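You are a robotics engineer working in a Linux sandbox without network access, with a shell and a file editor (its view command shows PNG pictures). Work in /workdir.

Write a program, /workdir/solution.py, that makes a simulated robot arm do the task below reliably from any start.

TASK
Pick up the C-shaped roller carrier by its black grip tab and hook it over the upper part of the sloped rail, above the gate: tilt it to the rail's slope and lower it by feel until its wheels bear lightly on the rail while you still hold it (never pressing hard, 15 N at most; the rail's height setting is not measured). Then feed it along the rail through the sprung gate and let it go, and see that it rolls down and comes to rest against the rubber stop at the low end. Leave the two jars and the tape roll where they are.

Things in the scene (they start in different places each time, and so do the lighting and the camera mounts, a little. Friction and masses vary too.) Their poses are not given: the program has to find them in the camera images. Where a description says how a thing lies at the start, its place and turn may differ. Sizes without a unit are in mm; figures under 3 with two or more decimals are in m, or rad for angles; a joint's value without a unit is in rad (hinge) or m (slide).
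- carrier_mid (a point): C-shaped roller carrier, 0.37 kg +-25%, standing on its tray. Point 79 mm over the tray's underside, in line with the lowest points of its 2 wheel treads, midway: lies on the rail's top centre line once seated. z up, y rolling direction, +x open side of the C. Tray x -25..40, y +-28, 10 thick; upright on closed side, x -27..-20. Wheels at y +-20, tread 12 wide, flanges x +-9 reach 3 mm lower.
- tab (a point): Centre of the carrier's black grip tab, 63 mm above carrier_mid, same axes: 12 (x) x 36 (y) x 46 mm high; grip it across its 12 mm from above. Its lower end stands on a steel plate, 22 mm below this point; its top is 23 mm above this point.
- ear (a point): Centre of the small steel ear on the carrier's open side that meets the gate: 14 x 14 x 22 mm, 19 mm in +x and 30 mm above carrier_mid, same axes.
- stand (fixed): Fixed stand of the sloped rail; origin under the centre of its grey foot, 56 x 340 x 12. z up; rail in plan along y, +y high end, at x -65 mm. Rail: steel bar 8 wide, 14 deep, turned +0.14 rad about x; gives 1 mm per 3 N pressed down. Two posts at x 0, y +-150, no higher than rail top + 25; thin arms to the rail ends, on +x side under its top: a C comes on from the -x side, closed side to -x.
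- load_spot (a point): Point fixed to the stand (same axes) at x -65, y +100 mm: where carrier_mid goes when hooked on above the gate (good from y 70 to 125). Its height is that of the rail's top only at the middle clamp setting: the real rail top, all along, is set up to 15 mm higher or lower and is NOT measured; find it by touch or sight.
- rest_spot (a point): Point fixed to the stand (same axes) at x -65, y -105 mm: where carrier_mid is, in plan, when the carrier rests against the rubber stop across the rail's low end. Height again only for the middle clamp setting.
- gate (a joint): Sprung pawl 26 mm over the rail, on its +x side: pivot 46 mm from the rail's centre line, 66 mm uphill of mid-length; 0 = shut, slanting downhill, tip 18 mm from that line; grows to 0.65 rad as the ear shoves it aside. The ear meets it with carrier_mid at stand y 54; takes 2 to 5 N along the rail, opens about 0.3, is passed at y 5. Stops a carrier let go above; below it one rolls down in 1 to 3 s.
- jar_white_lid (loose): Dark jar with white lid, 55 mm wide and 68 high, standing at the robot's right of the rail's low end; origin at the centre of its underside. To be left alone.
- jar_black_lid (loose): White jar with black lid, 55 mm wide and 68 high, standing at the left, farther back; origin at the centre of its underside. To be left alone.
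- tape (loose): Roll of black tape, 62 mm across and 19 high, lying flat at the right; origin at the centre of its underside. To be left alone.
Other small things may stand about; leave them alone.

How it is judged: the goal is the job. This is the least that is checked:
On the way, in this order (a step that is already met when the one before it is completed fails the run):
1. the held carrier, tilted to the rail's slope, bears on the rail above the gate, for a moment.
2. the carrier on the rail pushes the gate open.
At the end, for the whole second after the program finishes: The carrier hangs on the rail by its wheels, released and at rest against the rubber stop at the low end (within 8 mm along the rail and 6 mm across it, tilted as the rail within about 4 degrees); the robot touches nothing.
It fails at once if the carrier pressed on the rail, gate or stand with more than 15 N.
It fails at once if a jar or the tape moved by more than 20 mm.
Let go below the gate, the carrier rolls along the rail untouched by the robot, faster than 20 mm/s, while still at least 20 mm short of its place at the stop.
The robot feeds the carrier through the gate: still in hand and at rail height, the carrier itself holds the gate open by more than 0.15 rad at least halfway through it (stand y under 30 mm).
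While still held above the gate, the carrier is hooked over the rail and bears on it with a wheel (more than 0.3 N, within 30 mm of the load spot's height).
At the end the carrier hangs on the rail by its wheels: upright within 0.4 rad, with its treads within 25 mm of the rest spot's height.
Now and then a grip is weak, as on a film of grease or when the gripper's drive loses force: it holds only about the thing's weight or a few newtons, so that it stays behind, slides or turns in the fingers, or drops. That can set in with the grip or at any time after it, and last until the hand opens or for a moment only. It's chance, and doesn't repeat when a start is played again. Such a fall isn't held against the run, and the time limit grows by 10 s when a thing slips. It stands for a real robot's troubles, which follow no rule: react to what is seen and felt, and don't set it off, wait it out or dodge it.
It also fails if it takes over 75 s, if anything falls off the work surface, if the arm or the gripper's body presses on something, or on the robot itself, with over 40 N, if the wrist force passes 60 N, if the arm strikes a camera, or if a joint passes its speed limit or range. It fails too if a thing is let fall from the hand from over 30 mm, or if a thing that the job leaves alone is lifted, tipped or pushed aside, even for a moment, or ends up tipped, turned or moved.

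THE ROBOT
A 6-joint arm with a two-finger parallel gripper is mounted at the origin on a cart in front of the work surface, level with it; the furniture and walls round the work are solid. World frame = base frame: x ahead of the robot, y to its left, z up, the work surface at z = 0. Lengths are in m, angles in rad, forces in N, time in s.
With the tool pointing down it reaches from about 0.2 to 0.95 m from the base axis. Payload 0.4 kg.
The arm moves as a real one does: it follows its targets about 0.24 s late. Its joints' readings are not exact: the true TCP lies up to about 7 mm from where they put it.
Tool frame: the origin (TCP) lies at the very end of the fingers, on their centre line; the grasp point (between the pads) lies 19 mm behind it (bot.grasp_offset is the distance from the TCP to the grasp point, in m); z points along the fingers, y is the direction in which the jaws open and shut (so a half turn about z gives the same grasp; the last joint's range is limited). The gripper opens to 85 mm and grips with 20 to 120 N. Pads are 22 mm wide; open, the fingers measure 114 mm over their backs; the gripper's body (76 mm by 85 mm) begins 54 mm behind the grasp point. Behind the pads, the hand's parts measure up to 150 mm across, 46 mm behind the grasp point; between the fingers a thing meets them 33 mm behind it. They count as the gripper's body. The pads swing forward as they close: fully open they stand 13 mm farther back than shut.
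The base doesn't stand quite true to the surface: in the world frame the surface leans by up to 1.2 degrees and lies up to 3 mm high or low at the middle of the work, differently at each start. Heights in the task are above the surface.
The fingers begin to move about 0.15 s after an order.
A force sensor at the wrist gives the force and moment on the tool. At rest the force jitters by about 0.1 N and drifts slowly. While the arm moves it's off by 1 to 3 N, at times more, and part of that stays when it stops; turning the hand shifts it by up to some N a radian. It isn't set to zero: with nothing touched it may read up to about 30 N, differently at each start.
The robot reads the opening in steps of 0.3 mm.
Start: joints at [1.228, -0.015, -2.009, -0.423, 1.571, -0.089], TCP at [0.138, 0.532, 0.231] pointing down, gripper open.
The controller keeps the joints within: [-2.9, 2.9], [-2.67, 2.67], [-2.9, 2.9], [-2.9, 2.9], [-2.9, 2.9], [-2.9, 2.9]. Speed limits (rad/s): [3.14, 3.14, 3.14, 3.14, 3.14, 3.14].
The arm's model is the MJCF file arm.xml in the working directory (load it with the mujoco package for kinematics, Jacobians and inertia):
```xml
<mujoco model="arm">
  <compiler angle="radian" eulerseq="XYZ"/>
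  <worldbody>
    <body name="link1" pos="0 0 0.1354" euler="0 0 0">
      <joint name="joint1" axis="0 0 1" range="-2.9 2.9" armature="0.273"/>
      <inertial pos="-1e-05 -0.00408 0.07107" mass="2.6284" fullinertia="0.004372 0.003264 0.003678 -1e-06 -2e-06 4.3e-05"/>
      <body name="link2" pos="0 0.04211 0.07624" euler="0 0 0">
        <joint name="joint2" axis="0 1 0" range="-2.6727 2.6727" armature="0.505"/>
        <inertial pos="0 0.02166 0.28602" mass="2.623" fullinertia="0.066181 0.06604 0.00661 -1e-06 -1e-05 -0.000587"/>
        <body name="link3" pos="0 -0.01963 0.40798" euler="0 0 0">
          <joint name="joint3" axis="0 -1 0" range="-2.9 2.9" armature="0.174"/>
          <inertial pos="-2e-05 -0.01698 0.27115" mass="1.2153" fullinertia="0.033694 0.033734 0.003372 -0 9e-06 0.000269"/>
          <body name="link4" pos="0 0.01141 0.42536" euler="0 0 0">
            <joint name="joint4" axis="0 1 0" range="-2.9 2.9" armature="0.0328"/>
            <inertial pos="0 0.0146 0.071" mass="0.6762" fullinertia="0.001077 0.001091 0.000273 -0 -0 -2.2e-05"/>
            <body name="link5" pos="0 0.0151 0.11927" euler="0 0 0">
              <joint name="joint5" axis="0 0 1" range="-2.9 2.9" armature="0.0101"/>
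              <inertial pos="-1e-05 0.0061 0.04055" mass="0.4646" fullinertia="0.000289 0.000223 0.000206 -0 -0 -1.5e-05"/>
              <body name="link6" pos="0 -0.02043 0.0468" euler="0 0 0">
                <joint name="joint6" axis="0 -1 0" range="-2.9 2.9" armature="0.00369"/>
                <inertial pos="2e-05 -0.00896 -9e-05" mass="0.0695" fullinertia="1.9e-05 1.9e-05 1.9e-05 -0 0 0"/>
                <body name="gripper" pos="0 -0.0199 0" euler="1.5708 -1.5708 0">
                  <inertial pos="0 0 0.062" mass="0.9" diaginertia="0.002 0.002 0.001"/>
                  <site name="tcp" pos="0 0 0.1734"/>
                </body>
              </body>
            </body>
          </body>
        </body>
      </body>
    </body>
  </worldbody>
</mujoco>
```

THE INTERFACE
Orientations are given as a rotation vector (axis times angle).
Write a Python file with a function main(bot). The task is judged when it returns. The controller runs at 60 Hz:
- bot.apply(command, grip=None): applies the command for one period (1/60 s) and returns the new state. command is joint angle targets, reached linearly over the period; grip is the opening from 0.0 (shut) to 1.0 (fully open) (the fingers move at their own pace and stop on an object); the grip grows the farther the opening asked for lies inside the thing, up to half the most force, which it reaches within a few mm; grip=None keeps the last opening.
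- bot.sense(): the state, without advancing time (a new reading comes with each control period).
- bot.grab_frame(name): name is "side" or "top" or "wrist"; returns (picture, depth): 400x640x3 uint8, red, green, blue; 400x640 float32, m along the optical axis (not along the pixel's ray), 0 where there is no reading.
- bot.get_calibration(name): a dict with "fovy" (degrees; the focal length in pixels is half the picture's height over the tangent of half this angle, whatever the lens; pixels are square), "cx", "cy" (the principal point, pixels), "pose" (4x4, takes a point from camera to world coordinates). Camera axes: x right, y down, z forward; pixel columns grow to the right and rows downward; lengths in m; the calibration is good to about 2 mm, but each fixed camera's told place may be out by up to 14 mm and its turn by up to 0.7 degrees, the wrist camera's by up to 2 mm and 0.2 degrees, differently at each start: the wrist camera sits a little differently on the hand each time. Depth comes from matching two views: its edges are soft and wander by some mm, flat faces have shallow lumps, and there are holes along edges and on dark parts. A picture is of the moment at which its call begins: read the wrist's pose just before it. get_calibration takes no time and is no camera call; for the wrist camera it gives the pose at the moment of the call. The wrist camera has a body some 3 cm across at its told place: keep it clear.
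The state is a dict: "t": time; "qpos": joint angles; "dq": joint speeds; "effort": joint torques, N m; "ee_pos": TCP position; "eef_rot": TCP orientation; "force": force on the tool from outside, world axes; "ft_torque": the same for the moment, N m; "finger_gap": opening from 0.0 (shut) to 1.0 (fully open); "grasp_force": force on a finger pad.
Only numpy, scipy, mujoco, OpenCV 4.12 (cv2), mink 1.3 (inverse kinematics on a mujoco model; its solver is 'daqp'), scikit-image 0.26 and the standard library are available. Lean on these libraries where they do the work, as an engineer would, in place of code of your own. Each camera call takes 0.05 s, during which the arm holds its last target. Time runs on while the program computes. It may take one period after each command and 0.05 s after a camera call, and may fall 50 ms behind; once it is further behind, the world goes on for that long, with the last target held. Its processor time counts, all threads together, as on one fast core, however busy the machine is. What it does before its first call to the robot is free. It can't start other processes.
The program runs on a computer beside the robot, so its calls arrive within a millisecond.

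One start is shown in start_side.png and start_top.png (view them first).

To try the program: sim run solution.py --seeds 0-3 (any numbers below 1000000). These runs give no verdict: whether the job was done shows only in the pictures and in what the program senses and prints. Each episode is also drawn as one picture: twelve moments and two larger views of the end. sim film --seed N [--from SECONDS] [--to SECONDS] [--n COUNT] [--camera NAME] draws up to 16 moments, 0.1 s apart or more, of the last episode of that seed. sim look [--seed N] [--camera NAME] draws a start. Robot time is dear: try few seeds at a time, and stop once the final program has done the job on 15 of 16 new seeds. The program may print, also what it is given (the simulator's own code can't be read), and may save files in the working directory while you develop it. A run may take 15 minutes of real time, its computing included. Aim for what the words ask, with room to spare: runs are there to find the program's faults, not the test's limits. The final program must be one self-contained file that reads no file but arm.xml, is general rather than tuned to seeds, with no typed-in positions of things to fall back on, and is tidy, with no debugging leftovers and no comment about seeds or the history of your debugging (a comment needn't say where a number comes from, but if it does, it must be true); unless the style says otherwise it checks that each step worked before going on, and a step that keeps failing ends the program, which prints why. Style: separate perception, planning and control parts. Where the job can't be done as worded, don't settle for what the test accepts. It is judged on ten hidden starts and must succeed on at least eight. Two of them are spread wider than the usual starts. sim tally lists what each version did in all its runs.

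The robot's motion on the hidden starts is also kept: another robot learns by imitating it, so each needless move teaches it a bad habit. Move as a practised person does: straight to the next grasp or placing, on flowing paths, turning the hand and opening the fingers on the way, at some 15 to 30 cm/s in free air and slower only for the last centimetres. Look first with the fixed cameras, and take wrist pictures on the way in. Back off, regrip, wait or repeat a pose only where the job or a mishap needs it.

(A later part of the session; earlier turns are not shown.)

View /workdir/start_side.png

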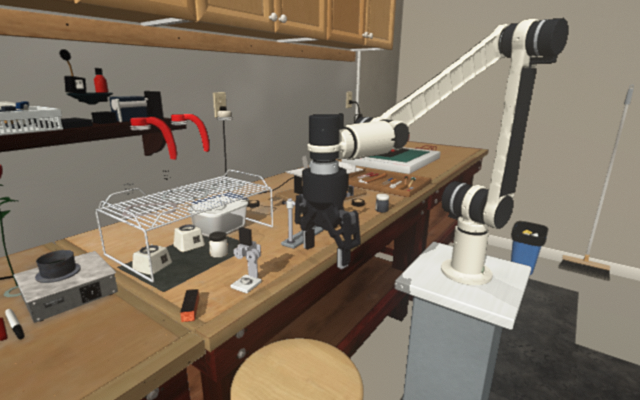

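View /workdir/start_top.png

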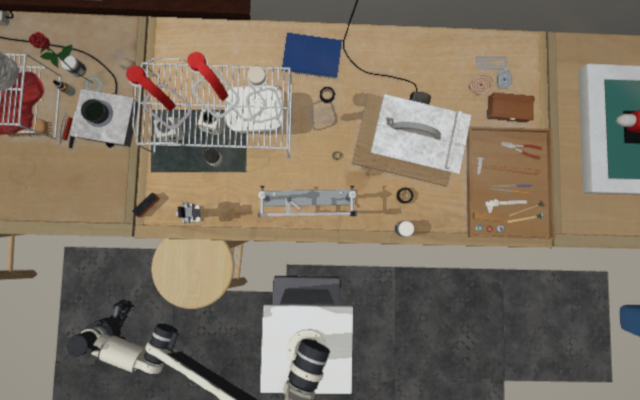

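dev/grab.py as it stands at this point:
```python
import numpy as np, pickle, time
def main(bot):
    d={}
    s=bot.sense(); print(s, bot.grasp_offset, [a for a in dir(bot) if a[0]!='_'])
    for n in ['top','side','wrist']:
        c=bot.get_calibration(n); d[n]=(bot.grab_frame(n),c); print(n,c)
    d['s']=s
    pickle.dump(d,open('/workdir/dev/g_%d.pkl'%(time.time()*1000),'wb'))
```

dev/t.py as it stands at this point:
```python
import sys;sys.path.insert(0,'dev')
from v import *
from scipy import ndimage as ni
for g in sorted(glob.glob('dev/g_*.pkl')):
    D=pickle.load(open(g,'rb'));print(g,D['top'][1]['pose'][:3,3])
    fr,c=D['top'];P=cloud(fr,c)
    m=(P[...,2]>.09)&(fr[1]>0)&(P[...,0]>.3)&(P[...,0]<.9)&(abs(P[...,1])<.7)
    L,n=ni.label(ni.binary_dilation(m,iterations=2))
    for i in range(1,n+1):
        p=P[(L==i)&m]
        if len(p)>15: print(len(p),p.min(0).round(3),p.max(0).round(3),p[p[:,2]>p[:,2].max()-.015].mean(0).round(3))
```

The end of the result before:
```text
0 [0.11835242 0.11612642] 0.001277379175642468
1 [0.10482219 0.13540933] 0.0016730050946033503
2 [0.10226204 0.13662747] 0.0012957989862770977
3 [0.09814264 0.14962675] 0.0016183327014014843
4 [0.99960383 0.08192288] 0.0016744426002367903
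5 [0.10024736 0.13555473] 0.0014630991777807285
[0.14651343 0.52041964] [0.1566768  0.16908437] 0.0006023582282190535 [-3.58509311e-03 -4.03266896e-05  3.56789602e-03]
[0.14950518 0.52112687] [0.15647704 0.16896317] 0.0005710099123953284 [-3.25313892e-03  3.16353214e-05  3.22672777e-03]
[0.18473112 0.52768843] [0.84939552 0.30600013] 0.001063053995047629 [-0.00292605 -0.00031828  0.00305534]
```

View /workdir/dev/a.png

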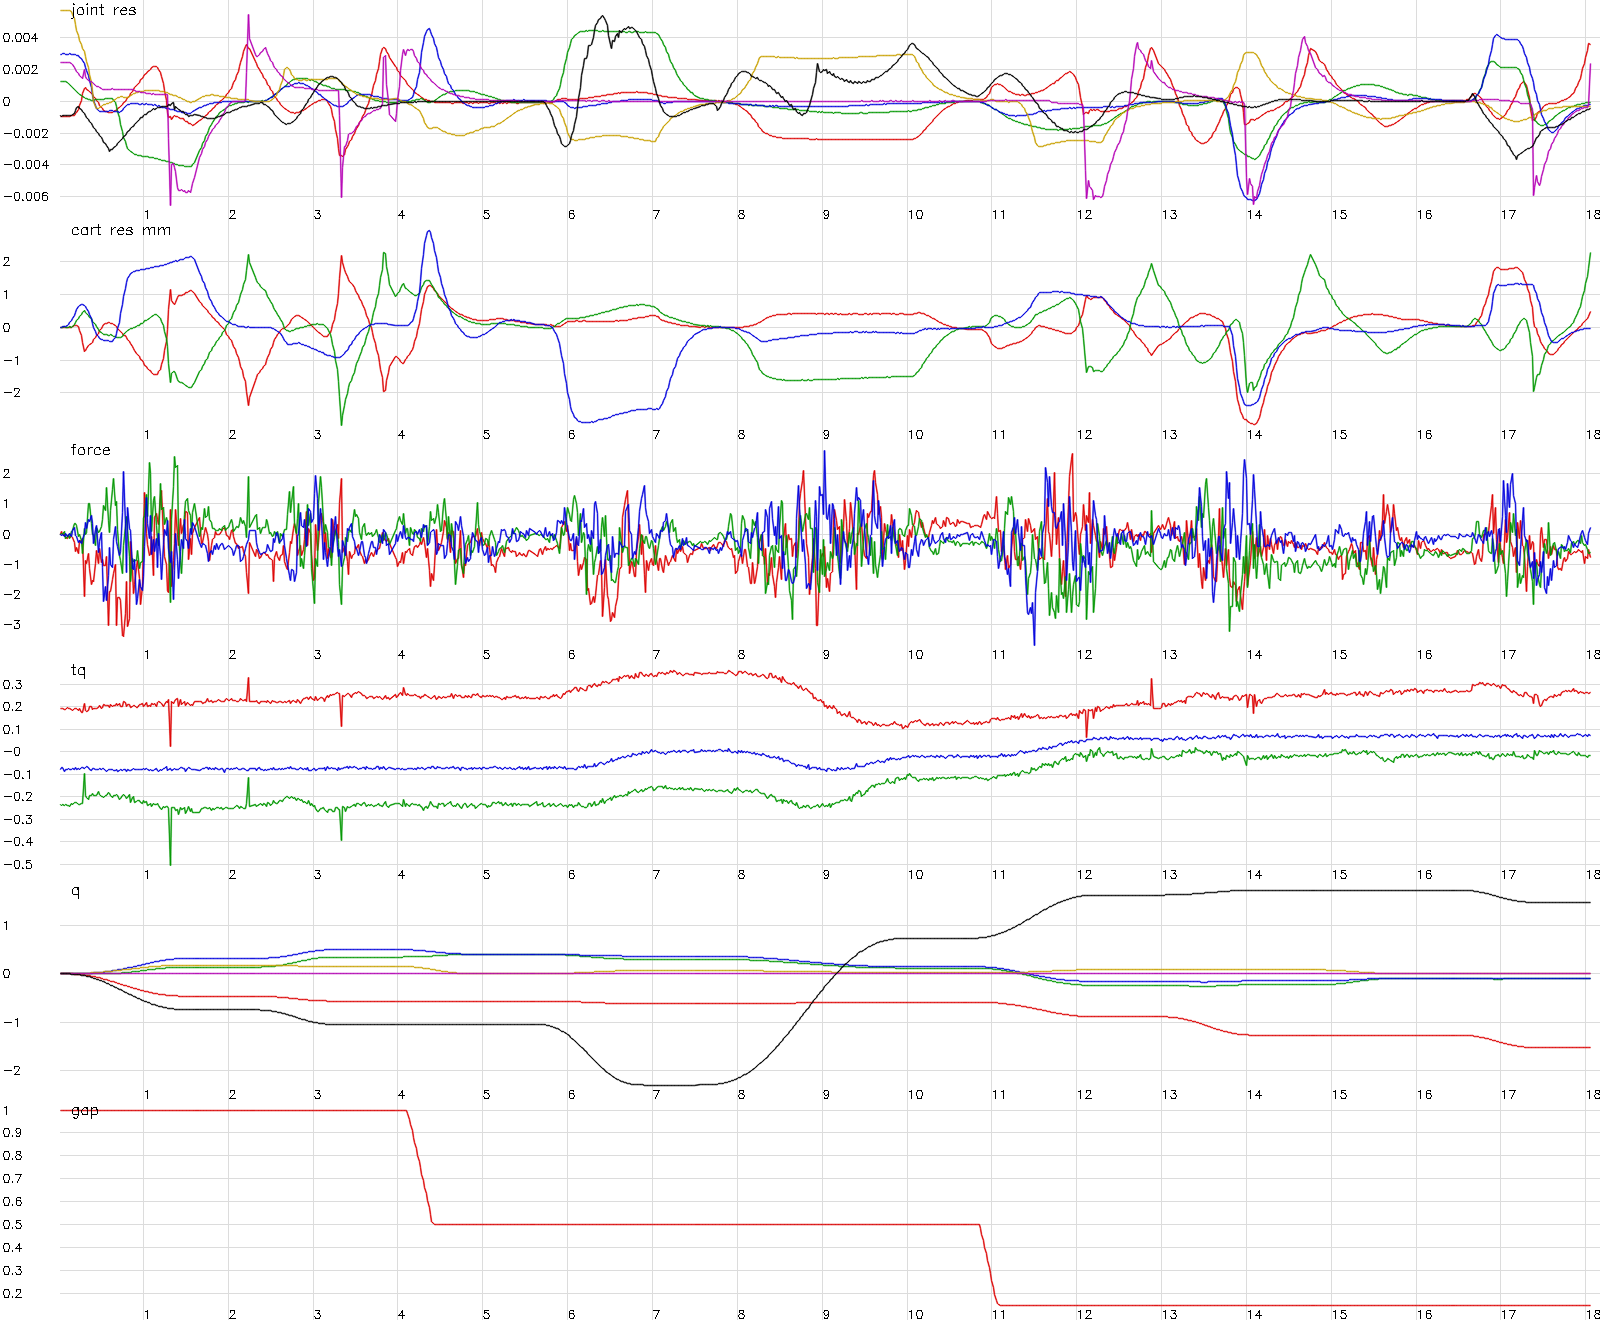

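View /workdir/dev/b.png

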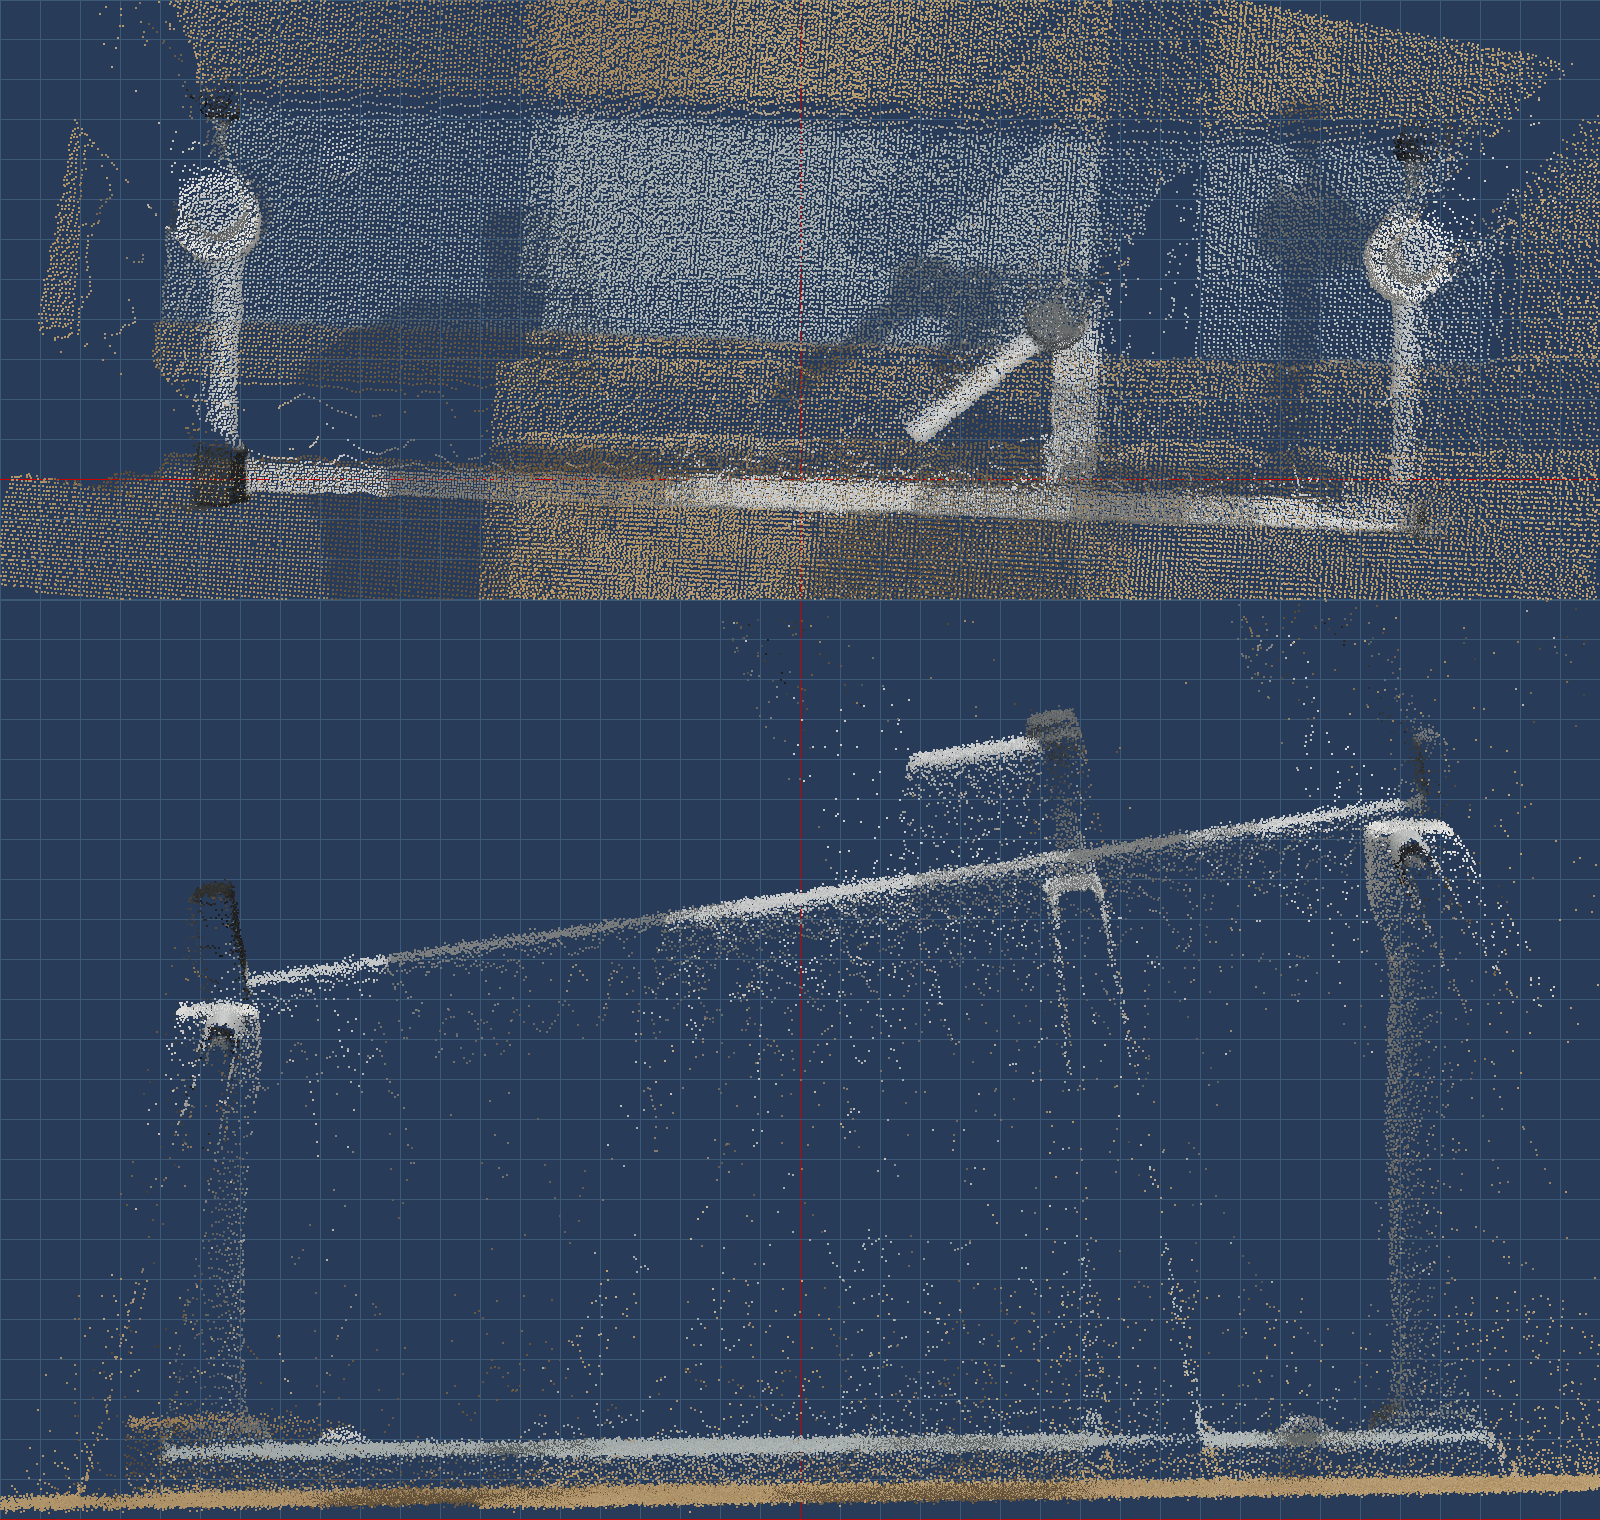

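```bash
cd /workdir; cat > dev/p1.py <<'E'
"""Hook the roller carrier on the sloped rail, feed it through the gate and let it roll to the stop."""
from dataclasses import dataclass

import cv2
import mujoco
import numpy as np
from scipy import ndimage
from scipy.spatial.transform import Rotation

cv2.setNumThreads(1)

MM = 1e-3
DT = 1 / 60
UP = np.array([0.0, 0.0, 1.0])

# Carrier frame: origin at carrier_mid. Rail frame: origin on the rail's top centre line at
# mid-length, y uphill along the rail, z square to its top, +x towards the posts.
TRAY_DROP = 79 * MM        # carrier_mid above the tray's underside
TAB_TOP = 86 * MM          # above carrier_mid
SLOPE = 0.14
RAIL_HEIGHT = 0.138        # above the surface at mid-length, roughly, before it is measured


class Failure(Exception):
    """A step that cannot be made to work; ends the program."""


# ======================================================================================
# Geometry
# ======================================================================================

def pose(position=(0, 0, 0), rotvec=(0, 0, 0)):
    T = np.eye(4)
    T[:3, :3] = Rotation.from_rotvec(rotvec).as_matrix()
    T[:3, 3] = position
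    return T


def to_local(T, points):
    return (points - T[:3, 3]) @ T[:3, :3]


def to_world(T, points):
    return np.asarray(points) @ T[:3, :3].T + T[:3, 3]


def difference(A, B):
    """Shift and turn that lead from pose A to pose B, in A's axes."""
    D = np.linalg.inv(A) @ B
    return D[:3, 3], Rotation.from_matrix(D[:3, :3]).as_rotvec()


def wrap(angle):
    return (angle + np.pi) % (2 * np.pi) - np.pi


def thin(points, count):
    return points[::max(1, int(np.ceil(len(points) / count)))]


# ======================================================================================
# Perception
# ======================================================================================

class Shape:
    """A rigid body made of boxes and rods (given in mm), kept as a signed distance grid."""

    def __init__(self, boxes, rods, cell, margin=24):
        corners = np.array([np.transpose(b) for b in boxes] + [r[:2] for r in rods], float).reshape(-1, 3)
        low, high = corners.min(0) - margin, corners.max(0) + margin
        axes = [np.arange(a, b, cell, dtype=np.float32) for a, b in zip(low, high)]
        grid = np.stack(np.meshgrid(*axes, indexing="ij"), -1)
        distance = np.full(grid.shape[:3], np.inf)
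        for box in boxes:
            excess = np.abs(grid - np.mean(box, 1)) - np.ptp(box, axis=1) / 2
            distance = np.minimum(distance, self._signed(excess))
        for start, end, radius in rods:
            axis = np.subtract(end, start)
            length = np.linalg.norm(axis)
            offset = grid - np.add(start, end) / 2
            along = offset @ axis / length
            across = np.sqrt(np.maximum((offset ** 2).sum(-1) - along ** 2, 0))
            excess = np.stack([np.abs(along) - length / 2, across - radius], -1)
            distance = np.minimum(distance, self._signed(excess))
        self.low, self.cell, self.size = low * MM, cell * MM, np.array(distance.shape)
        self.field = np.stack([distance * MM, *np.gradient(distance, cell)], -1).astype(np.float32).reshape(-1, 4)

    @staticmethod
    def _signed(excess):
        return np.linalg.norm(np.maximum(excess, 0), axis=-1) + np.minimum(excess.max(-1), 0)

    def distance(self, local):
        """Signed distance and outward normal at points given in the body's frame."""
        place = (local - self.low) / self.cell
        index = np.clip(np.rint(place), 0, self.size - 1).astype(int)
        sample = self.field[(index[..., 0] * self.size[1] + index[..., 1]) * self.size[2] + index[..., 2]]
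        normal = sample[..., 1:]
        return sample[..., 0] + ((place - index) * normal).sum(-1) * self.cell, normal

    def fit(self, points, eye, guesses, freedom, scales):
        """Robust Gauss-Newton fit, from each guess, to points seen from `eye`.

        `freedom` limits each step in the body's own x, y, z and turns about them (0 locks one);
        `scales` is the outlier distance of each iteration. Returns the poses and the share of
        the points that each of them explains.
        """
        poses = np.array(guesses, float).reshape(-1, 4, 4)
        damping = np.diag(1 / (np.square(freedom) + 1e-16))
        for scale in scales:
            local, distance, normal, facing = self._match(points, eye, poses)
            weight = facing / (1 + (distance / scale) ** 2) ** 2 / scale ** 2
            jacobian = np.concatenate([normal, np.cross(local, normal)], -1)
            weighted = (jacobian * weight[..., None]).transpose(0, 2, 1)
            step = np.linalg.solve(weighted @ jacobian + damping, weighted @ distance[..., None])[..., 0]
            poses[:, :3, 3] += (poses[:, :3, :3] @ step[:, :3, None])[..., 0]
            poses[:, :3, :3] = poses[:, :3, :3] @ Rotation.from_rotvec(step[:, 3:]).as_matrix()
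        _, distance, _, facing = self._match(points, eye, poses)
        return poses, (facing * np.exp(-0.5 * (distance / scales[-1]) ** 2)).mean(1)

    def _match(self, points, eye, poses):
        local = (np.vstack([points, eye]) - poses[:, None, :3, 3]) @ poses[:, :3, :3]
        local, sight = local[:, :-1], local[:, -1:] - local[:, :-1]
        distance, normal = self.distance(local)
        facing = (sight * normal).sum(-1) > -0.2 * np.linalg.norm(sight, axis=-1)
        return local, distance, normal, facing


CARRIER = Shape(
    boxes=[((-6, 6), (-18, 18), (40, 86)),          # tab
           ((-27, 13), (-14, 14), (34, 41)),        # plate
           ((12, 26), (-7, 7), (19, 41)),           # ear
           ((-27, -20), (-28, 28), (4, 35)),        # axle block
           ((-27, -20), (-13, 13), (-72, 10)),      # upright
           ((-25, 40), (-28, 28), (-79, -69))],     # tray
    rods=[rod for y in (-20, 20) for rod in (
        ((-6, y, 13), (6, y, 13), 13),              # tread
        ((-9, y, 13), (-6, y, 13), 16),             # flanges
        ((6, y, 13), (9, y, 13), 16),
        ((-29, y, 13), (0, y, 13), 3))]             # axle
    + [((3, 0, -69), (3, 0, -60), 14)],             # knob on the tray
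    cell=1.0)

RAIL = Shape(
    boxes=[((-4, 4), (-155, 155), (-14, 0)),        # bar
           ((-8, 8), (-152, -141), (-6, 24)),       # rubber stop
           ((-4, 4), (153, 158), (0, 17)),          # pin at the high end
           ((4, 52), (60, 72), (-13, -6))],         # gate bracket
    rods=[((46, 66, -6), (46, 66, 36), 6.5),        # gate pivot
          ((46, 66, 26), (18, 32, 26), 4)]          # pawl
    + [rod for y in (-152, 151) for rod in (
        ((4, y, -10), (90, y, -10), 4),             # arm
        ((65, y - 2, -22), (65, y, -5), 11))],      # clamp
    cell=1.5)


@dataclass
class View:
    """A depth picture as world points, without the smeared readings along edges."""
    points: np.ndarray
    eye: np.ndarray

    @classmethod
    def of(cls, depth, calibration, stride=1):
        focal = depth.shape[0] / 2 / np.tan(np.radians(calibration["fovy"]) / 2)
        kernel = np.ones((3, 3), np.uint8)
        spread = cv2.dilate(depth, kernel) - cv2.erode(np.where(depth > 0, depth, np.float32(99)), kernel)
        rows, cols = np.nonzero(((depth > 0) & (spread < 0.04 * depth))[::stride, ::stride])
        rows, cols = rows * stride, cols * stride
        z = depth[rows, cols]
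        local = np.column_stack([(cols - calibration["cx"]) * z / focal, (rows - calibration["cy"]) * z / focal, z])
        return cls(to_world(calibration["pose"], local), calibration["pose"][:3, 3])

    def near(self, centre, radius):
        offset = self.points - centre
        return self.points[np.einsum("ij,ij->i", offset, offset) < radius ** 2]


def fit_surface(points):
    """Frame of the work surface (z = height above it, x and y as the world's)."""
    radius = np.hypot(points[:, 0], points[:, 1])
    points = thin(points[(np.abs(points[:, 2]) < 0.05) & (radius > 0.3) & (radius < 0.95)], 3000)
    if len(points) < 100:
        return None
    terms = np.column_stack([points[:, :2], np.ones(len(points))])
    plane = np.array([0, 0, np.median(points[:, 2])])
    for scale in (0.01, 0.006, 0.004, 0.003, 0.002, 0.002):
        weight = 1 / (1 + ((points[:, 2] - terms @ plane) / scale) ** 2)
        plane = np.linalg.lstsq(terms * weight[:, None], points[:, 2] * weight, rcond=None)[0]
    return pose((0, 0, plane[2]), (plane[1], -plane[0], 0))


class PlanMap:
    """Raster of the surface within the arm's reach."""
    CELL = 0.008
    CORNER = np.array([-0.1, -0.95])
    SIZE = (136, 238)

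    def __init__(self, local):
        index = np.rint((local[:, :2] - self.CORNER) / self.CELL).astype(int)
        inside = ((index >= 0) & (index < self.SIZE)).all(1)
        self.points, self.index = local[inside], tuple(index[inside].T)

    def layer(self, low, high):
        """1 in the cells that hold a point between these heights."""
        chosen = (self.points[:, 2] > low) & (self.points[:, 2] < high)
        image = np.zeros(self.SIZE, np.float32)
        image[self.index[0][chosen], self.index[1][chosen]] = 1
        return image


def stand_templates():
    """For each turn of the stand: plan patterns of its raised parts and of its foot."""
    x, y = np.meshgrid(*[np.arange(-26, 27) * PlanMap.CELL] * 2, indexing="ij")
    templates = []
    for yaw in np.radians(np.arange(-180, 180, 4)):
        u, v = x * np.cos(yaw) + y * np.sin(yaw), y * np.cos(yaw) - x * np.sin(yaw)
        gap = np.min([RAIL.distance(np.stack([u, v, np.full_like(u, z)], -1))[0] for z in (-0.01, 0.026)], 0)
        body = (u > -0.04) & (u < 0.125) & (np.abs(v) < 0.18)
        foot = (np.abs(u - 0.065) < 0.028) & (np.abs(v) < 0.17)
        patterns = [part / part.sum() - (body & rest) / (body & rest).sum()
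                    for part, rest in (((gap < 0.005) & body, gap > 0.014), (foot, ~foot))]
        templates.append((yaw, *np.float32(patterns)))
    return templates


STAND_TEMPLATES = stand_templates()


def find_rail(view, surface):
    """Rail frame from the top camera: match the stand's plan, then fit the raised parts."""
    plan = PlanMap(to_local(surface, view.points))
    raised, low = plan.layer(0.085, 0.21), plan.layer(0.008, 0.02)
    matches = []
    for yaw, parts, foot in STAND_TEMPLATES:
        score = cv2.filter2D(raised, -1, parts) + 0.5 * cv2.filter2D(low, -1, foot)
        cell = np.unravel_index(score.argmax(), score.shape)
        matches.append((score[cell], yaw, cell))
    score, yaw, cell = max(matches)
    print("stand score", score)
    if score < 0.4:
        return None
    guess = surface @ pose((*(plan.CORNER + np.multiply(cell, plan.CELL)), RAIL_HEIGHT), yaw * UP)
    guess = guess @ pose(rotvec=(SLOPE, 0, 0))
    poses, shares = RAIL.fit(thin(rail_points(view.points, guess), 400), view.eye,
                             [guess @ pose(z * UP) for z in (-0.012, 0, 0.012)],
                             (0.01, 0.01, 0.01, 0, 0, 0.05), np.geomspace(0.012, 0.004, 8))
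    return poses[shares.argmax()]


def rail_points(points, rail):
    """The points in the space that the rail and its fittings take up."""
    x, y, z = to_local(rail, points).T
    return points[(x > -0.025) & (x < 0.1) & (np.abs(y) < 0.175) & (z > -0.035) & (z < 0.055)]


def find_carrier(top, side, surface, rail):
    """Standing carrier from the fixed cameras: the lone tall thing that its shape fits best."""
    plan = PlanMap(to_local(surface, top.points))
    labels, count = ndimage.label(ndimage.binary_dilation(plan.layer(0.085, 0.3)), np.ones((3, 3)))
    label_of = np.where(plan.points[:, 2] > 0.085, labels[plan.index], 0)
    turns = [pose(rotvec=yaw * UP) for yaw in np.radians(np.arange(0, 360, 15))]
    freedom, scales = (0.01, 0.01, 0.005, 0, 0, 0.02), np.geomspace(0.012, 0.004, 7)
    best_score, best = 0, None
    for label in range(1, count + 1):
        blob = plan.points[label_of == label]
        if len(blob) < 40 or np.ptp(blob[:, :2], axis=0).max() > 0.11 or not 0.135 < blob[:, 2].max() < 0.19:
            continue
        crown = blob[blob[:, 2] > blob[:, 2].max() - 0.015].mean(0)
        guess = surface @ pose((*crown[:2], TRAY_DROP))
        if not 0.25 < np.hypot(*crown[:2]) < 0.95 or len(rail_points(to_world(guess, [0.06 * UP]), rail)):
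            continue
        poses, shares = CARRIER.fit(to_world(surface, blob), top.eye, guess @ turns, freedom, scales)
        shares = shares + side_agreement(side, guess, turns, freedom, scales)
        print("  cand", crown.round(3), len(blob), shares.max().round(2), (shares*100).astype(int))
        if shares.max() * np.sqrt(len(blob)) > best_score:
            best_score, best = shares.max() * np.sqrt(len(blob)), poses[shares.argmax()]
    return best


def side_agreement(side, guess, turns, freedom, scales):
    """How well each turn of a carrier standing near `guess` fits the side camera's points."""
    local = to_local(guess, side.near(guess[:3, 3], 0.12))
    local = local[(np.hypot(local[:, 0], local[:, 1]) < 0.07) & (local[:, 2] > -0.05)]
    if len(local) < 60:
        return 0
    tab = local[local[:, 2] > local[:, 2].max() - 0.03].mean(0)
    shifted = guess @ pose((*tab[:2], local[:, 2].max() - TAB_TOP))
    return CARRIER.fit(to_world(guess, thin(local, 250)), side.eye, shifted @ turns, freedom, scales)[1]
E
sim run dev/grab.py --seeds 4-15 >/dev/null; cat > dev/t1.py <<'E'
import sys,time;sys.path.insert(0,'dev')
t=time.time()
from p1 import *
print('import',time.time()-t)
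import pickle,glob
ims=[]
for g in sorted(glob.glob('dev/g_*.pkl')):
    D=pickle.load(open(g,'rb'));t=time.process_time()
    top,side=[View.of(D[n][0][1],D[n][1]) for n in('top','side')];S=fit_surface(top.points);t1=time.process_time()
    r=find_rail(top,S);t2=time.process_time();c=find_carrier(top,side,S,r);t3=time.process_time()
    print(to_local(S,r[:3,3]).round(3),np.degrees(np.arctan2(r[1,0],r[0,0])).round(),c[:3,3].round(3),np.degrees(np.arctan2(c[1,0],c[0,0])).round()%360,np.diff([t,t1,t2,t3]).round(2))
    cal=D['top'][1];f=200/np.tan(np.radians(cal['fovy'])/2);im=cv2.resize(D['top'][0][0][170:260,140:400,::-1],None,fx=3,fy=3,interpolation=cv2.INTER_CUBIC)
    def px(T,p):
        l=to_local(cal['pose'],to_world(T,p));return int((l[0]/l[2]*f+cal['cx']-140+.5)*3),int((l[1]/l[2]*f+cal['cy']-170+.5)*3)
    cv2.line(im,px(r,[0,-.15,0]),px(r,[0,.15,0]),(0,0,255));cv2.circle(im,px(r,[.046,.066,.036]),5,(0,0,255))
    cv2.line(im,px(c,[0,0,.086]),px(c,[.05,0,.086]),(0,0,255));cv2.polylines(im,[np.array([px(c,[x,y,-.07]) for x,y in[(-.025,-.028),(.04,-.028),(.04,.028),(-.025,.028)]])],True,(0,255,0));ims.append(im)
cv2.imwrite('dev/a.png',np.hstack([np.vstack(ims[:8]),np.vstack(ims[8:16])]))
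E
python dev/t1.py
```

View /workdir/dev/a.png

```text
import 4.23654580116272
stand score 0.7843863
  cand [ 0.42  -0.209  0.133] 60 0.54 [35 34 30 38 47 42 53 48 44 35 37 43 41 37 39 53 52 44 50 48 38 33 33 33]
  cand [ 0.489 -0.008  0.17 ] 59 0.75 [44 45 48 51 63 63 68 70 66 60 45 44 43 46 42 46 47 52 61 75 69 63 66 59]
  cand [0.514 0.083 0.16 ] 59 0.62 [47 54 54 59 59 57 58 60 56 60 55 56 57 60 62 61 58 57 58 61 55 51 51 49]
  cand [0.533 0.373 0.158] 164 1.26 [ 98 103  93  94  73  69  73  80  82 105  99 104 115 125 117 104 109  81
  81  81  86 100  92  85]
[ 0.69  -0.354  0.143] 165.0 [0.533 0.375 0.099] 196.0 [0.04 0.56 0.16]
stand score 0.80082464
  cand [0.527 0.476 0.159] 171 1.42 [120 122 107  95  86  74  73  77  75 101 113 116 141 138  99 111 108  84
  81  78  82  94  98 106]
  cand [ 0.572 -0.013  0.175] 122 0.35 [28 34 34 32 31 32 27 22 23 23 22 24 25 25 26 31 30 35 30 30 25 23 24 25]
[ 0.68  -0.36   0.148] 169.0 [0.529 0.482 0.089] 181.0 [0.05 0.57 0.14]
stand score 0.7715929
  cand [0.499 0.397 0.156] 186 1.33 [ 95 106 105  93  90  72  79  80  79 102 110 108 120 133 129 124 110  87
  78  81  81  95  90  87]
[ 0.681 -0.372  0.151] 164.0 [0.497 0.404 0.087] 196.0 [0.05 0.57 0.11]
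stand score 0.77118003
  cand [0.503 0.341 0.154] 125 1.46 [ 93  97 110 113  99  98  95  92  98 108 105 108 116 119 131 145 121 105
  96  99 108 103  97  99]
[ 0.667 -0.349  0.152] 168.0 [0.501 0.345 0.078] 225.0 [0.05 0.55 0.11]
stand score 0.7838813
  cand [0.583 0.215 0.155] 165 1.36 [119 125 136 132 115 111 109 110 110 113 106 105 117 120 119 121  99 100
 106 103 103 110 109 115]
[ 0.67  -0.366  0.144] 163.0 [0.582 0.219 0.077] 30.0 [0.05 0.55 0.11]
stand score 0.7864456
  cand [0.485 0.49  0.154] 177 1.53 [122 102  91  91  91  85  85  89  78  80 106  80  82  85  81  89  95  82
  85  89  91 134 152 143]
[0.466 0.03  0.137] -8.0 [0.487 0.496 0.082] 329.0 [0.05 0.55 0.11]
stand score 0.78251946
  cand [ 0.435 -0.163  0.15 ] 41 0.75 [65 71 72 59 67 63 60 63 65 63 68 75 68 73 70 64 70 66 64 63 62 69 70 74]
  cand [0.497 0.135 0.161] 57 0.57 [41 44 46 52 52 55 56 55 47 44 47 40 40 45 48 48 53 55 56 56 51 47 44 40]
  cand [0.526 0.255 0.156] 146 1.42 [ 92  96  94 101  79  79  86 108 139 142 135 110 100  88  90 104  70  68
  75 102 117 117 111 102]
[ 0.673 -0.368  0.149] 166.0 [0.528 0.257 0.085] 135.0 [0.05 0.57 0.16]
stand score 0.8093971
  cand [0.52  0.407 0.16 ] 202 1.48 [ 88  97 102 119 147 128 114 107  94 108 107  94  89  87  80  99 109 103
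  94  89  93  95  92  85]
[ 0.691 -0.361  0.148] 165.0 [0.522 0.406 0.081] 62.0 [0.05 0.57 0.11]
stand score 0.7676808
  cand [0.43  0.311 0.157] 150 1.34 [122 134 132 133 125 107  88  91 103 107 105 103 109 105 116 130 118  97
  86  89 106 105 103 110]
[ 0.673 -0.364  0.15 ] 164.0 [0.432 0.31  0.083] 16.0 [0.05 0.56 0.13]
stand score 0.7754499
  cand [0.45  0.344 0.159] 145 1.39 [128 138 133 133  90  81  78  69  79 100 103 107 109 115 118 125  93  85
  86  78  81 107 105 111]
[ 0.687 -0.354  0.144] 164.0 [0.449 0.351 0.08 ] 15.0 [0.05 0.57 0.11]
stand score 0.7685069
  cand [0.463 0.384 0.154] 159 1.47 [113 102  96  89  75  75  72  73  82 115 142 146 130 109  99  95  83  77
  78  74  80 117 127 123]
[ 0.653 -0.359  0.148] 164.0 [0.464 0.39  0.078] 165.0 [0.05 0.57 0.11]
stand score 0.81336164
  cand [0.465 0.307 0.158] 157 1.34 [116 132 131 134 107  86  80  82  99 104  98 103 106 106 110 113  86  71
  75  81 104 108 108 105]
  cand [ 0.527 -0.089  0.146] 58 0.51 [27 26 28 29 30 44 47 46 48 45 34 30 30 32 32 43 51 49 47 46 43 29 30 32]
[ 0.675 -0.37   0.147] 162.0 [0.466 0.307 0.078] 44.0 [0.05 0.57 0.13]
stand score 0.7827511
  cand [0.425 0.26  0.158] 158 1.48 [104  91 104 100  88  93  99  97 120 143 147 135 106  93 109 109  89  89
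  89  99 110 118 121 114]
  cand [0.493 0.087 0.154] 54 0.52 [36 34 38 39 49 51 43 38 38 35 39 40 38 37 41 44 39 39 43 39 47 47 42 39]
[ 0.679 -0.347  0.143] 164.0 [0.423 0.262 0.079] 150.0 [0.05 0.56 0.14]
stand score 0.81329906
  cand [0.444 0.392 0.153] 164 1.35 [114 116 107  89  73  69  67  87  75  96 108 127 133 135 133 119  82  81
  66  78  83  81  93 107]
  cand [0.509 0.048 0.153] 62 0.72 [59 55 45 49 51 60 58 59 52 72 63 61 58 54 43 43 49 57 50 60 52 65 69 63]
  cand [0.534 0.129 0.153] 54 1.02 [ 73  87  94 102  98  81  80  77  74  83  75  65  74  85  97  93  85  80
  79  77  83  74  65  71]
[ 0.687 -0.357  0.154] 166.0 [0.443 0.397 0.091] 195.0 [0.05 0.55 0.17]
stand score 0.7791945
  cand [0.527 0.276 0.15 ] 55 0.82 [58 62 69 82 65 59 52 62 62 56 49 55 60 64 65 58 59 57 51 59 62 59 54 58]
  cand [0.518 0.463 0.152] 145 1.52 [147 107  80 106  96  71  71  79  79  95  95  99  94  84  79  94  85  63
  76  78  80 106 127 151]
[ 0.674 -0.35   0.15 ] 164.0 [0.517 0.469 0.074] 345.0 [0.05 0.56 0.17]
stand score 0.8171108
  cand [0.534 0.331 0.154] 181 1.43 [133 142 135 111  95  90  83  88  96 103 104 112 111 102  89 103  88  82
  90  85  94 103 110 115]
[ 0.499 -0.029  0.134] -8.0 [0.535 0.336 0.093] 16.0 [0.05 0.56 0.12]
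```

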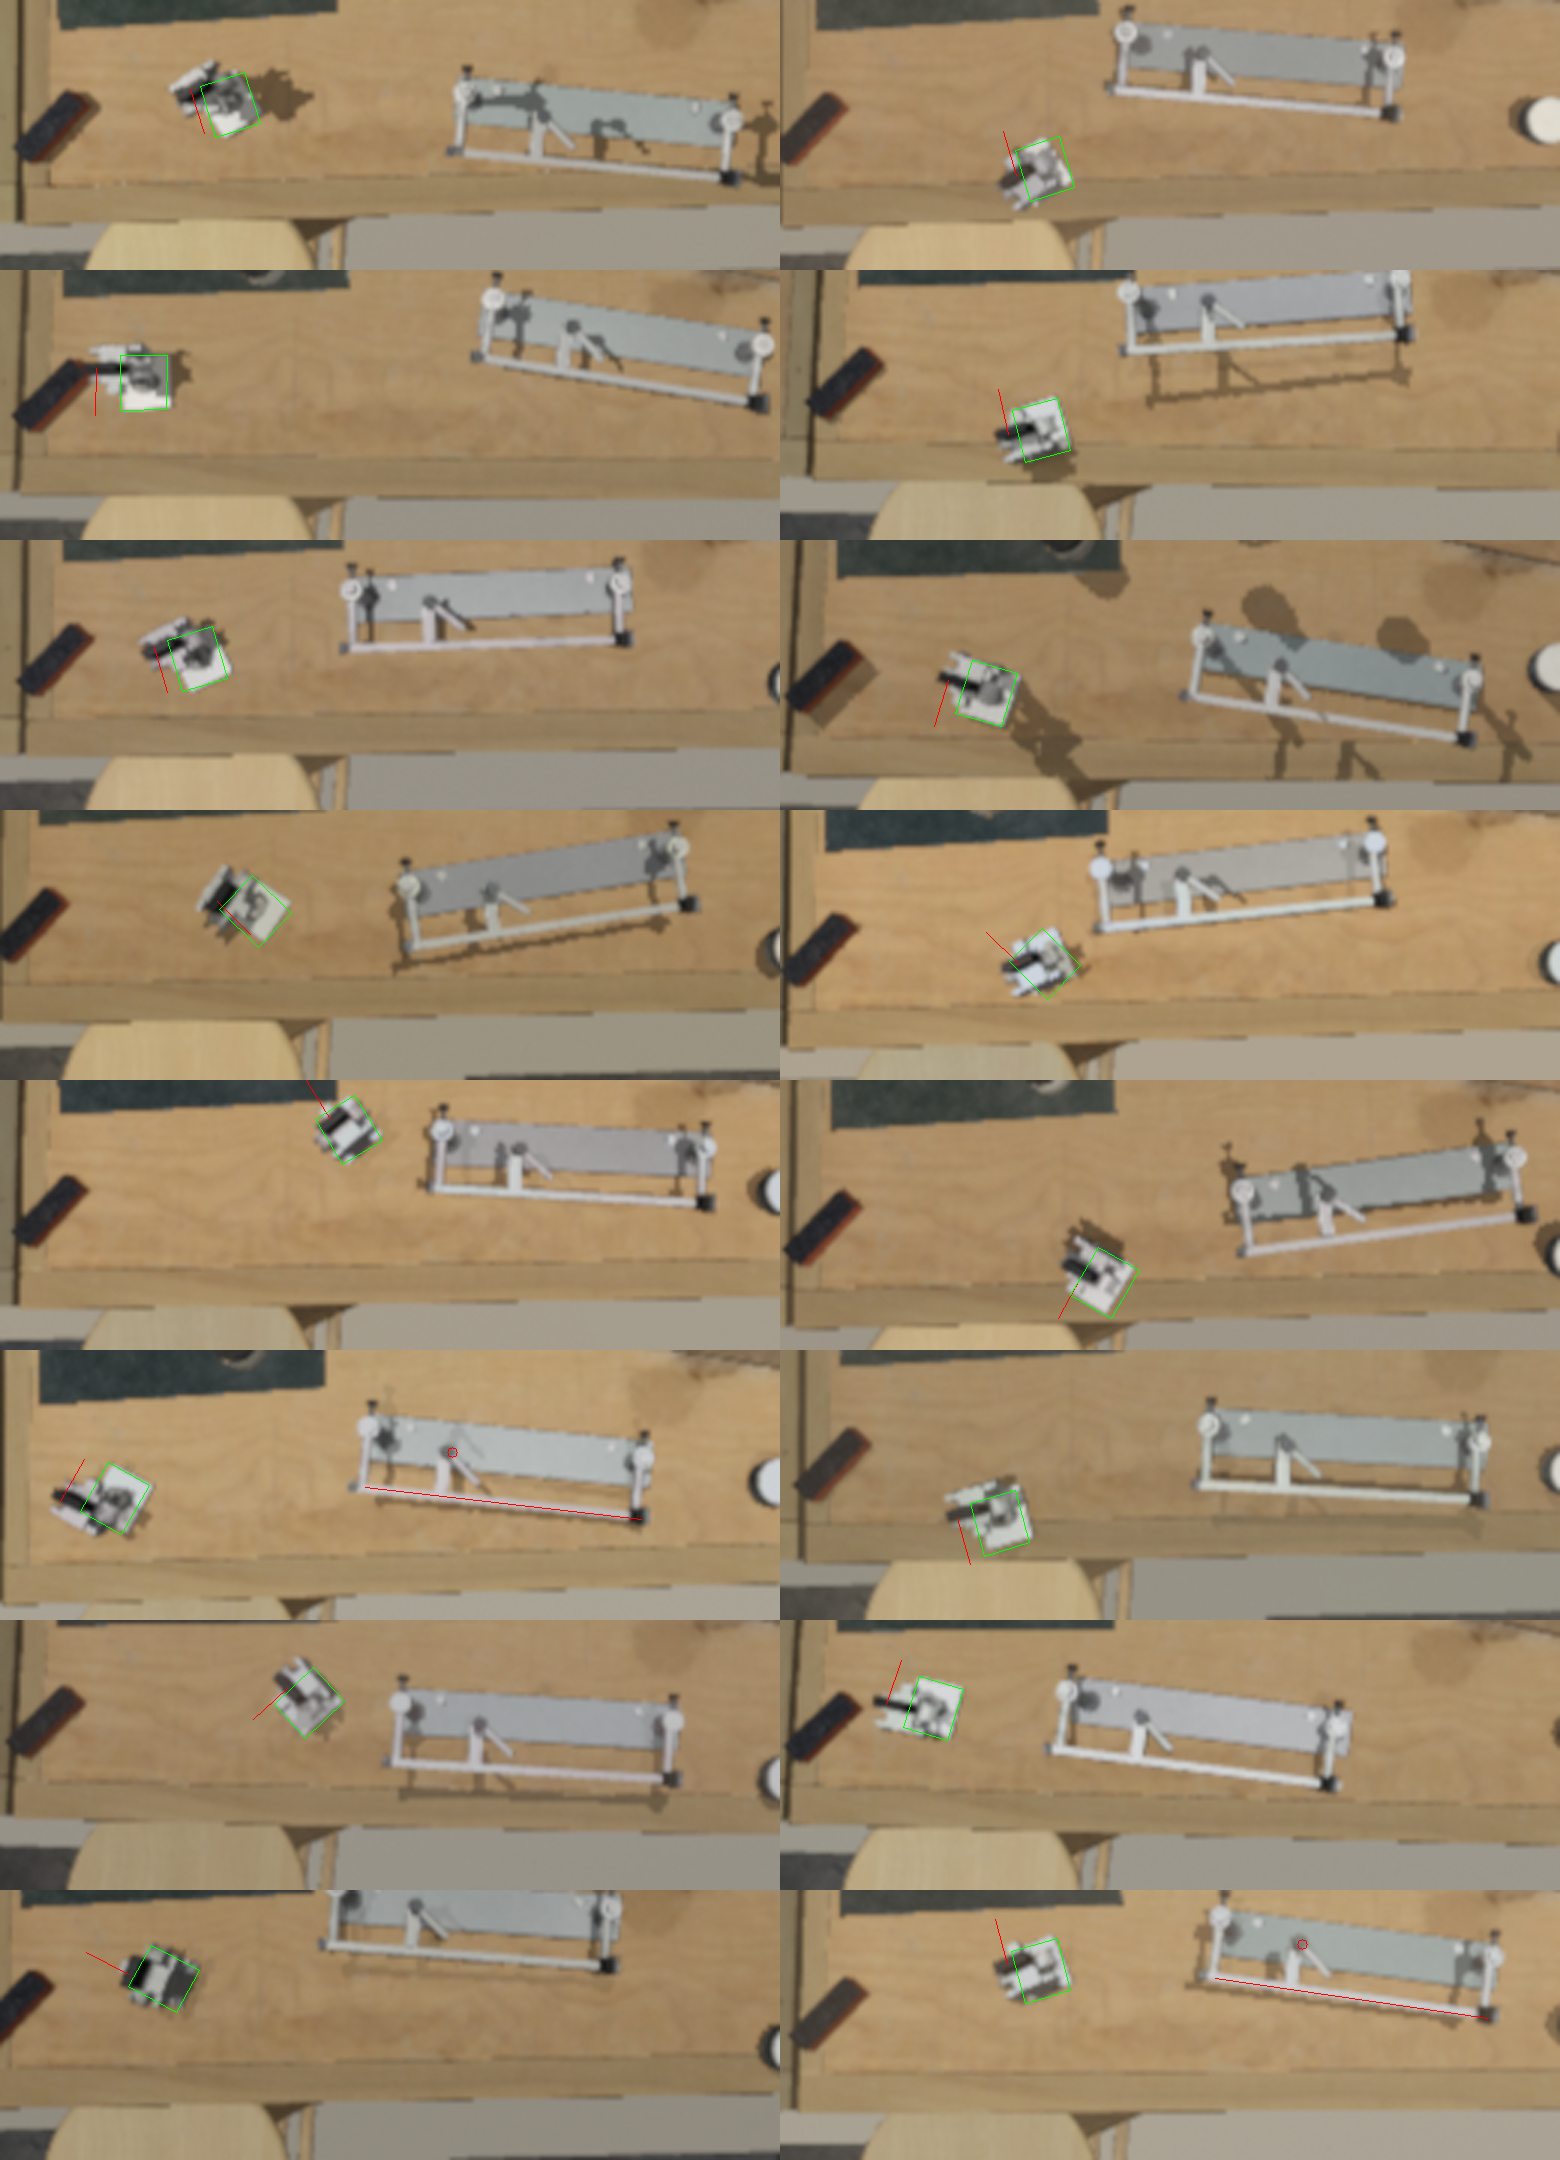

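```bash
cd /workdir; python - <<'E'
s=open('dev/p1.py').read()
s=s.replace("from scipy import ndimage","from scipy import fft, ndimage")
a=s.index('def stand_templates');b=s.index('    guess = surface @ pose((*(plan.CORNER')
s=s[:a]+'''def stand_templates():
    """For each turn of the stand: the spectra of the plan of its raised parts and of its foot."""
    x, y = np.meshgrid(*[fft.fftfreq(n) * n * PlanMap.CELL for n in PlanMap.SIZE], indexing="ij")
    templates = []
    for yaw in np.radians(np.arange(-180, 180, 4)):
        u, v = x * np.cos(yaw) + y * np.sin(yaw), y * np.cos(yaw) - x * np.sin(yaw)
        gap = np.min([RAIL.distance(np.stack([u, v, np.full_like(u, z)], -1))[0] for z in (-0.01, 0.026)], 0)
        body = (u > -0.04) & (u < 0.125) & (np.abs(v) < 0.18)
        foot = (np.abs(u - 0.065) < 0.028) & (np.abs(v) < 0.17)
        patterns = [weight * (part / part.sum() - rest / rest.sum()) for weight, part, rest in (
            (1.0, body & (gap < 0.005), body & (gap > 0.014)), (0.5, foot, body & ~foot))]
        templates.append((yaw, fft.rfft2(np.float32(patterns)).conj()))
    return templates


STAND_TEMPLATES = stand_templates()


def find_rail(view, surface):
    """Rail frame from the top camera: match the stand's plan, then fit the raised parts."""
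    plan = PlanMap(to_local(surface, view.points))
    raised = plan.layer(0.085, 0.21)
    bulky = ndimage.binary_dilation(ndimage.binary_opening(raised, np.ones((7, 7))), iterations=2)
    layers = fft.rfft2(np.float32([raised * ~bulky, plan.layer(0.008, 0.02)]))
    matches = []
    for yaw, spectra in STAND_TEMPLATES:
        score = fft.irfft2((layers * spectra).sum(0))
        cell = np.unravel_index(score.argmax(), score.shape)
        matches.append((score[cell], yaw, cell))
    score, yaw, cell = max(matches)
    print("stand score", score, max(m[0] for m in matches if np.hypot(*np.subtract(m[2],cell))>20))
    if score < 0.55:
        return None
'''+s[b:]
s=s.replace("SIZE = (136, 238)","SIZE = (144, 240)")
s=s.replace('''def rail_points(points, rail):
    """The points in the space that the rail and its fittings take up."""
    x, y, z = to_local(rail, points).T
    return points[(x > -0.025) & (x < 0.1) & (np.abs(y) < 0.175) & (z > -0.035) & (z < 0.055)]
''','''def at_rail(points, rail):
    """Which points lie in the space that the rail and its fittings take up."""
    x, y, z = to_local(rail, points).T
    return (x > -0.025) & (x < 0.1) & (np.abs(y) < 0.175) & (z > -0.035) & (z < 0.055)
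''')
s=s.replace("thin(rail_points(view.points, guess), 400)","thin(view.points[at_rail(view.points, guess)], 400)")
s=s.replace(" or len(rail_points(to_world(guess, [0.06 * UP]), rail))","")
s=s.replace('''    plan = PlanMap(to_local(surface, top.points))
    labels''','''    plan = PlanMap(to_local(surface, top.points[~at_rail(top.points, rail)]))
    labels''')
s=s.replace('''    local = to_local(guess, side.near(guess[:3, 3], 0.12))
''','''    points = side.near(guess[:3, 3], 0.12)
    local = to_local(guess, points[~at_rail(points, rail)])
''').replace("side_agreement(side, guess,","side_agreement(side, rail, guess,")
s=s.replace(", (shares*100).astype(int))",")")
open('dev/p1.py','w').write(s)
E
python dev/t1.py
```

```text
import 4.567151784896851
stand score 0.6271703 0.533482
  cand [0.533 0.373 0.158] 164 1.26
[ 0.434 -0.06   0.135] -8.0 [0.533 0.375 0.099] 196.0 [0.03 0.1  0.13]
stand score 0.7671672 0.50917196
  cand [0.527 0.476 0.159] 171 1.42
[ 0.514 -0.082  0.14 ] -9.0 [0.529 0.482 0.089] 181.0 [0.05 0.1  0.14]
stand score 0.71293366 0.4817602
  cand [0.499 0.397 0.156] 186 1.33
[0.499 0.042 0.136] 4.0 [0.497 0.404 0.087] 196.0 [0.05 0.1  0.14]
stand score 0.6491178 0.38982272
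  cand [0.503 0.341 0.154] 125 1.46
[ 0.468 -0.013  0.133] 8.0 [0.501 0.345 0.078] 225.0 [0.05 0.1  0.13]
stand score 0.6780096 0.55929327
  cand [0.583 0.215 0.155] 165 1.36
[ 0.494 -0.047  0.13 ] -5.0 [0.582 0.219 0.077] 30.0 [0.05 0.11 0.11]
stand score 0.78644556 0.49334896
  cand [0.485 0.49  0.154] 177 1.53
[0.466 0.03  0.137] -8.0 [0.487 0.496 0.082] 329.0 [0.05 0.1  0.13]
stand score 0.6426211 0.49572453
  cand [0.526 0.255 0.156] 146 1.42
[ 0.446 -0.014  0.146] -3.0 [0.528 0.257 0.085] 135.0 [0.05 0.1  0.13]
stand score 0.753407 0.48204052
  cand [0.52  0.407 0.16 ] 202 1.48
[0.541 0.049 0.136] -4.0 [0.522 0.406 0.081] 62.0 [0.04 0.11 0.13]
stand score 0.72787404 0.48220095
  cand [0.43  0.311 0.157] 150 1.34
[0.499 0.047 0.137] -8.0 [0.432 0.31  0.083] 16.0 [0.05 0.11 0.13]
stand score 0.73833925 0.43722272
  cand [0.45  0.344 0.159] 145 1.39
[0.546 0.073 0.141] 4.0 [0.449 0.351 0.08 ] 15.0 [0.05 0.1  0.13]
stand score 0.7506728 0.5030027
  cand [0.463 0.384 0.154] 159 1.47
[ 0.429 -0.021  0.135] -7.0 [0.464 0.39  0.078] 165.0 [0.04 0.11 0.13]
stand score 0.6714865 0.48459047
  cand [0.465 0.307 0.158] 157 1.34
[0.516 0.064 0.143] 5.0 [0.466 0.307 0.078] 44.0 [0.04 0.11 0.13]
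stand score 0.69450176 0.38760716
  cand [0.425 0.26  0.158] 158 1.48
[ 0.464 -0.066  0.138] 8.0 [0.423 0.262 0.079] 150.0 [0.05 0.1  0.13]
stand score 0.6634826 0.43267825
  cand [0.444 0.392 0.153] 164 1.35
[ 0.462 -0.019  0.137] -4.0 [0.443 0.397 0.091] 195.0 [0.05 0.1  0.13]
stand score 0.66425544 0.40762833
  cand [0.518 0.463 0.152] 145 1.52
[0.454 0.13  0.137] -8.0 [0.517 0.469 0.074] 345.0 [0.05 0.1  0.13]
stand score 0.8171106 0.52283806
  cand [0.534 0.331 0.154] 181 1.43
[ 0.499 -0.029  0.134] -8.0 [0.535 0.336 0.093] 16.0 [0.05 0.11 0.13]
```

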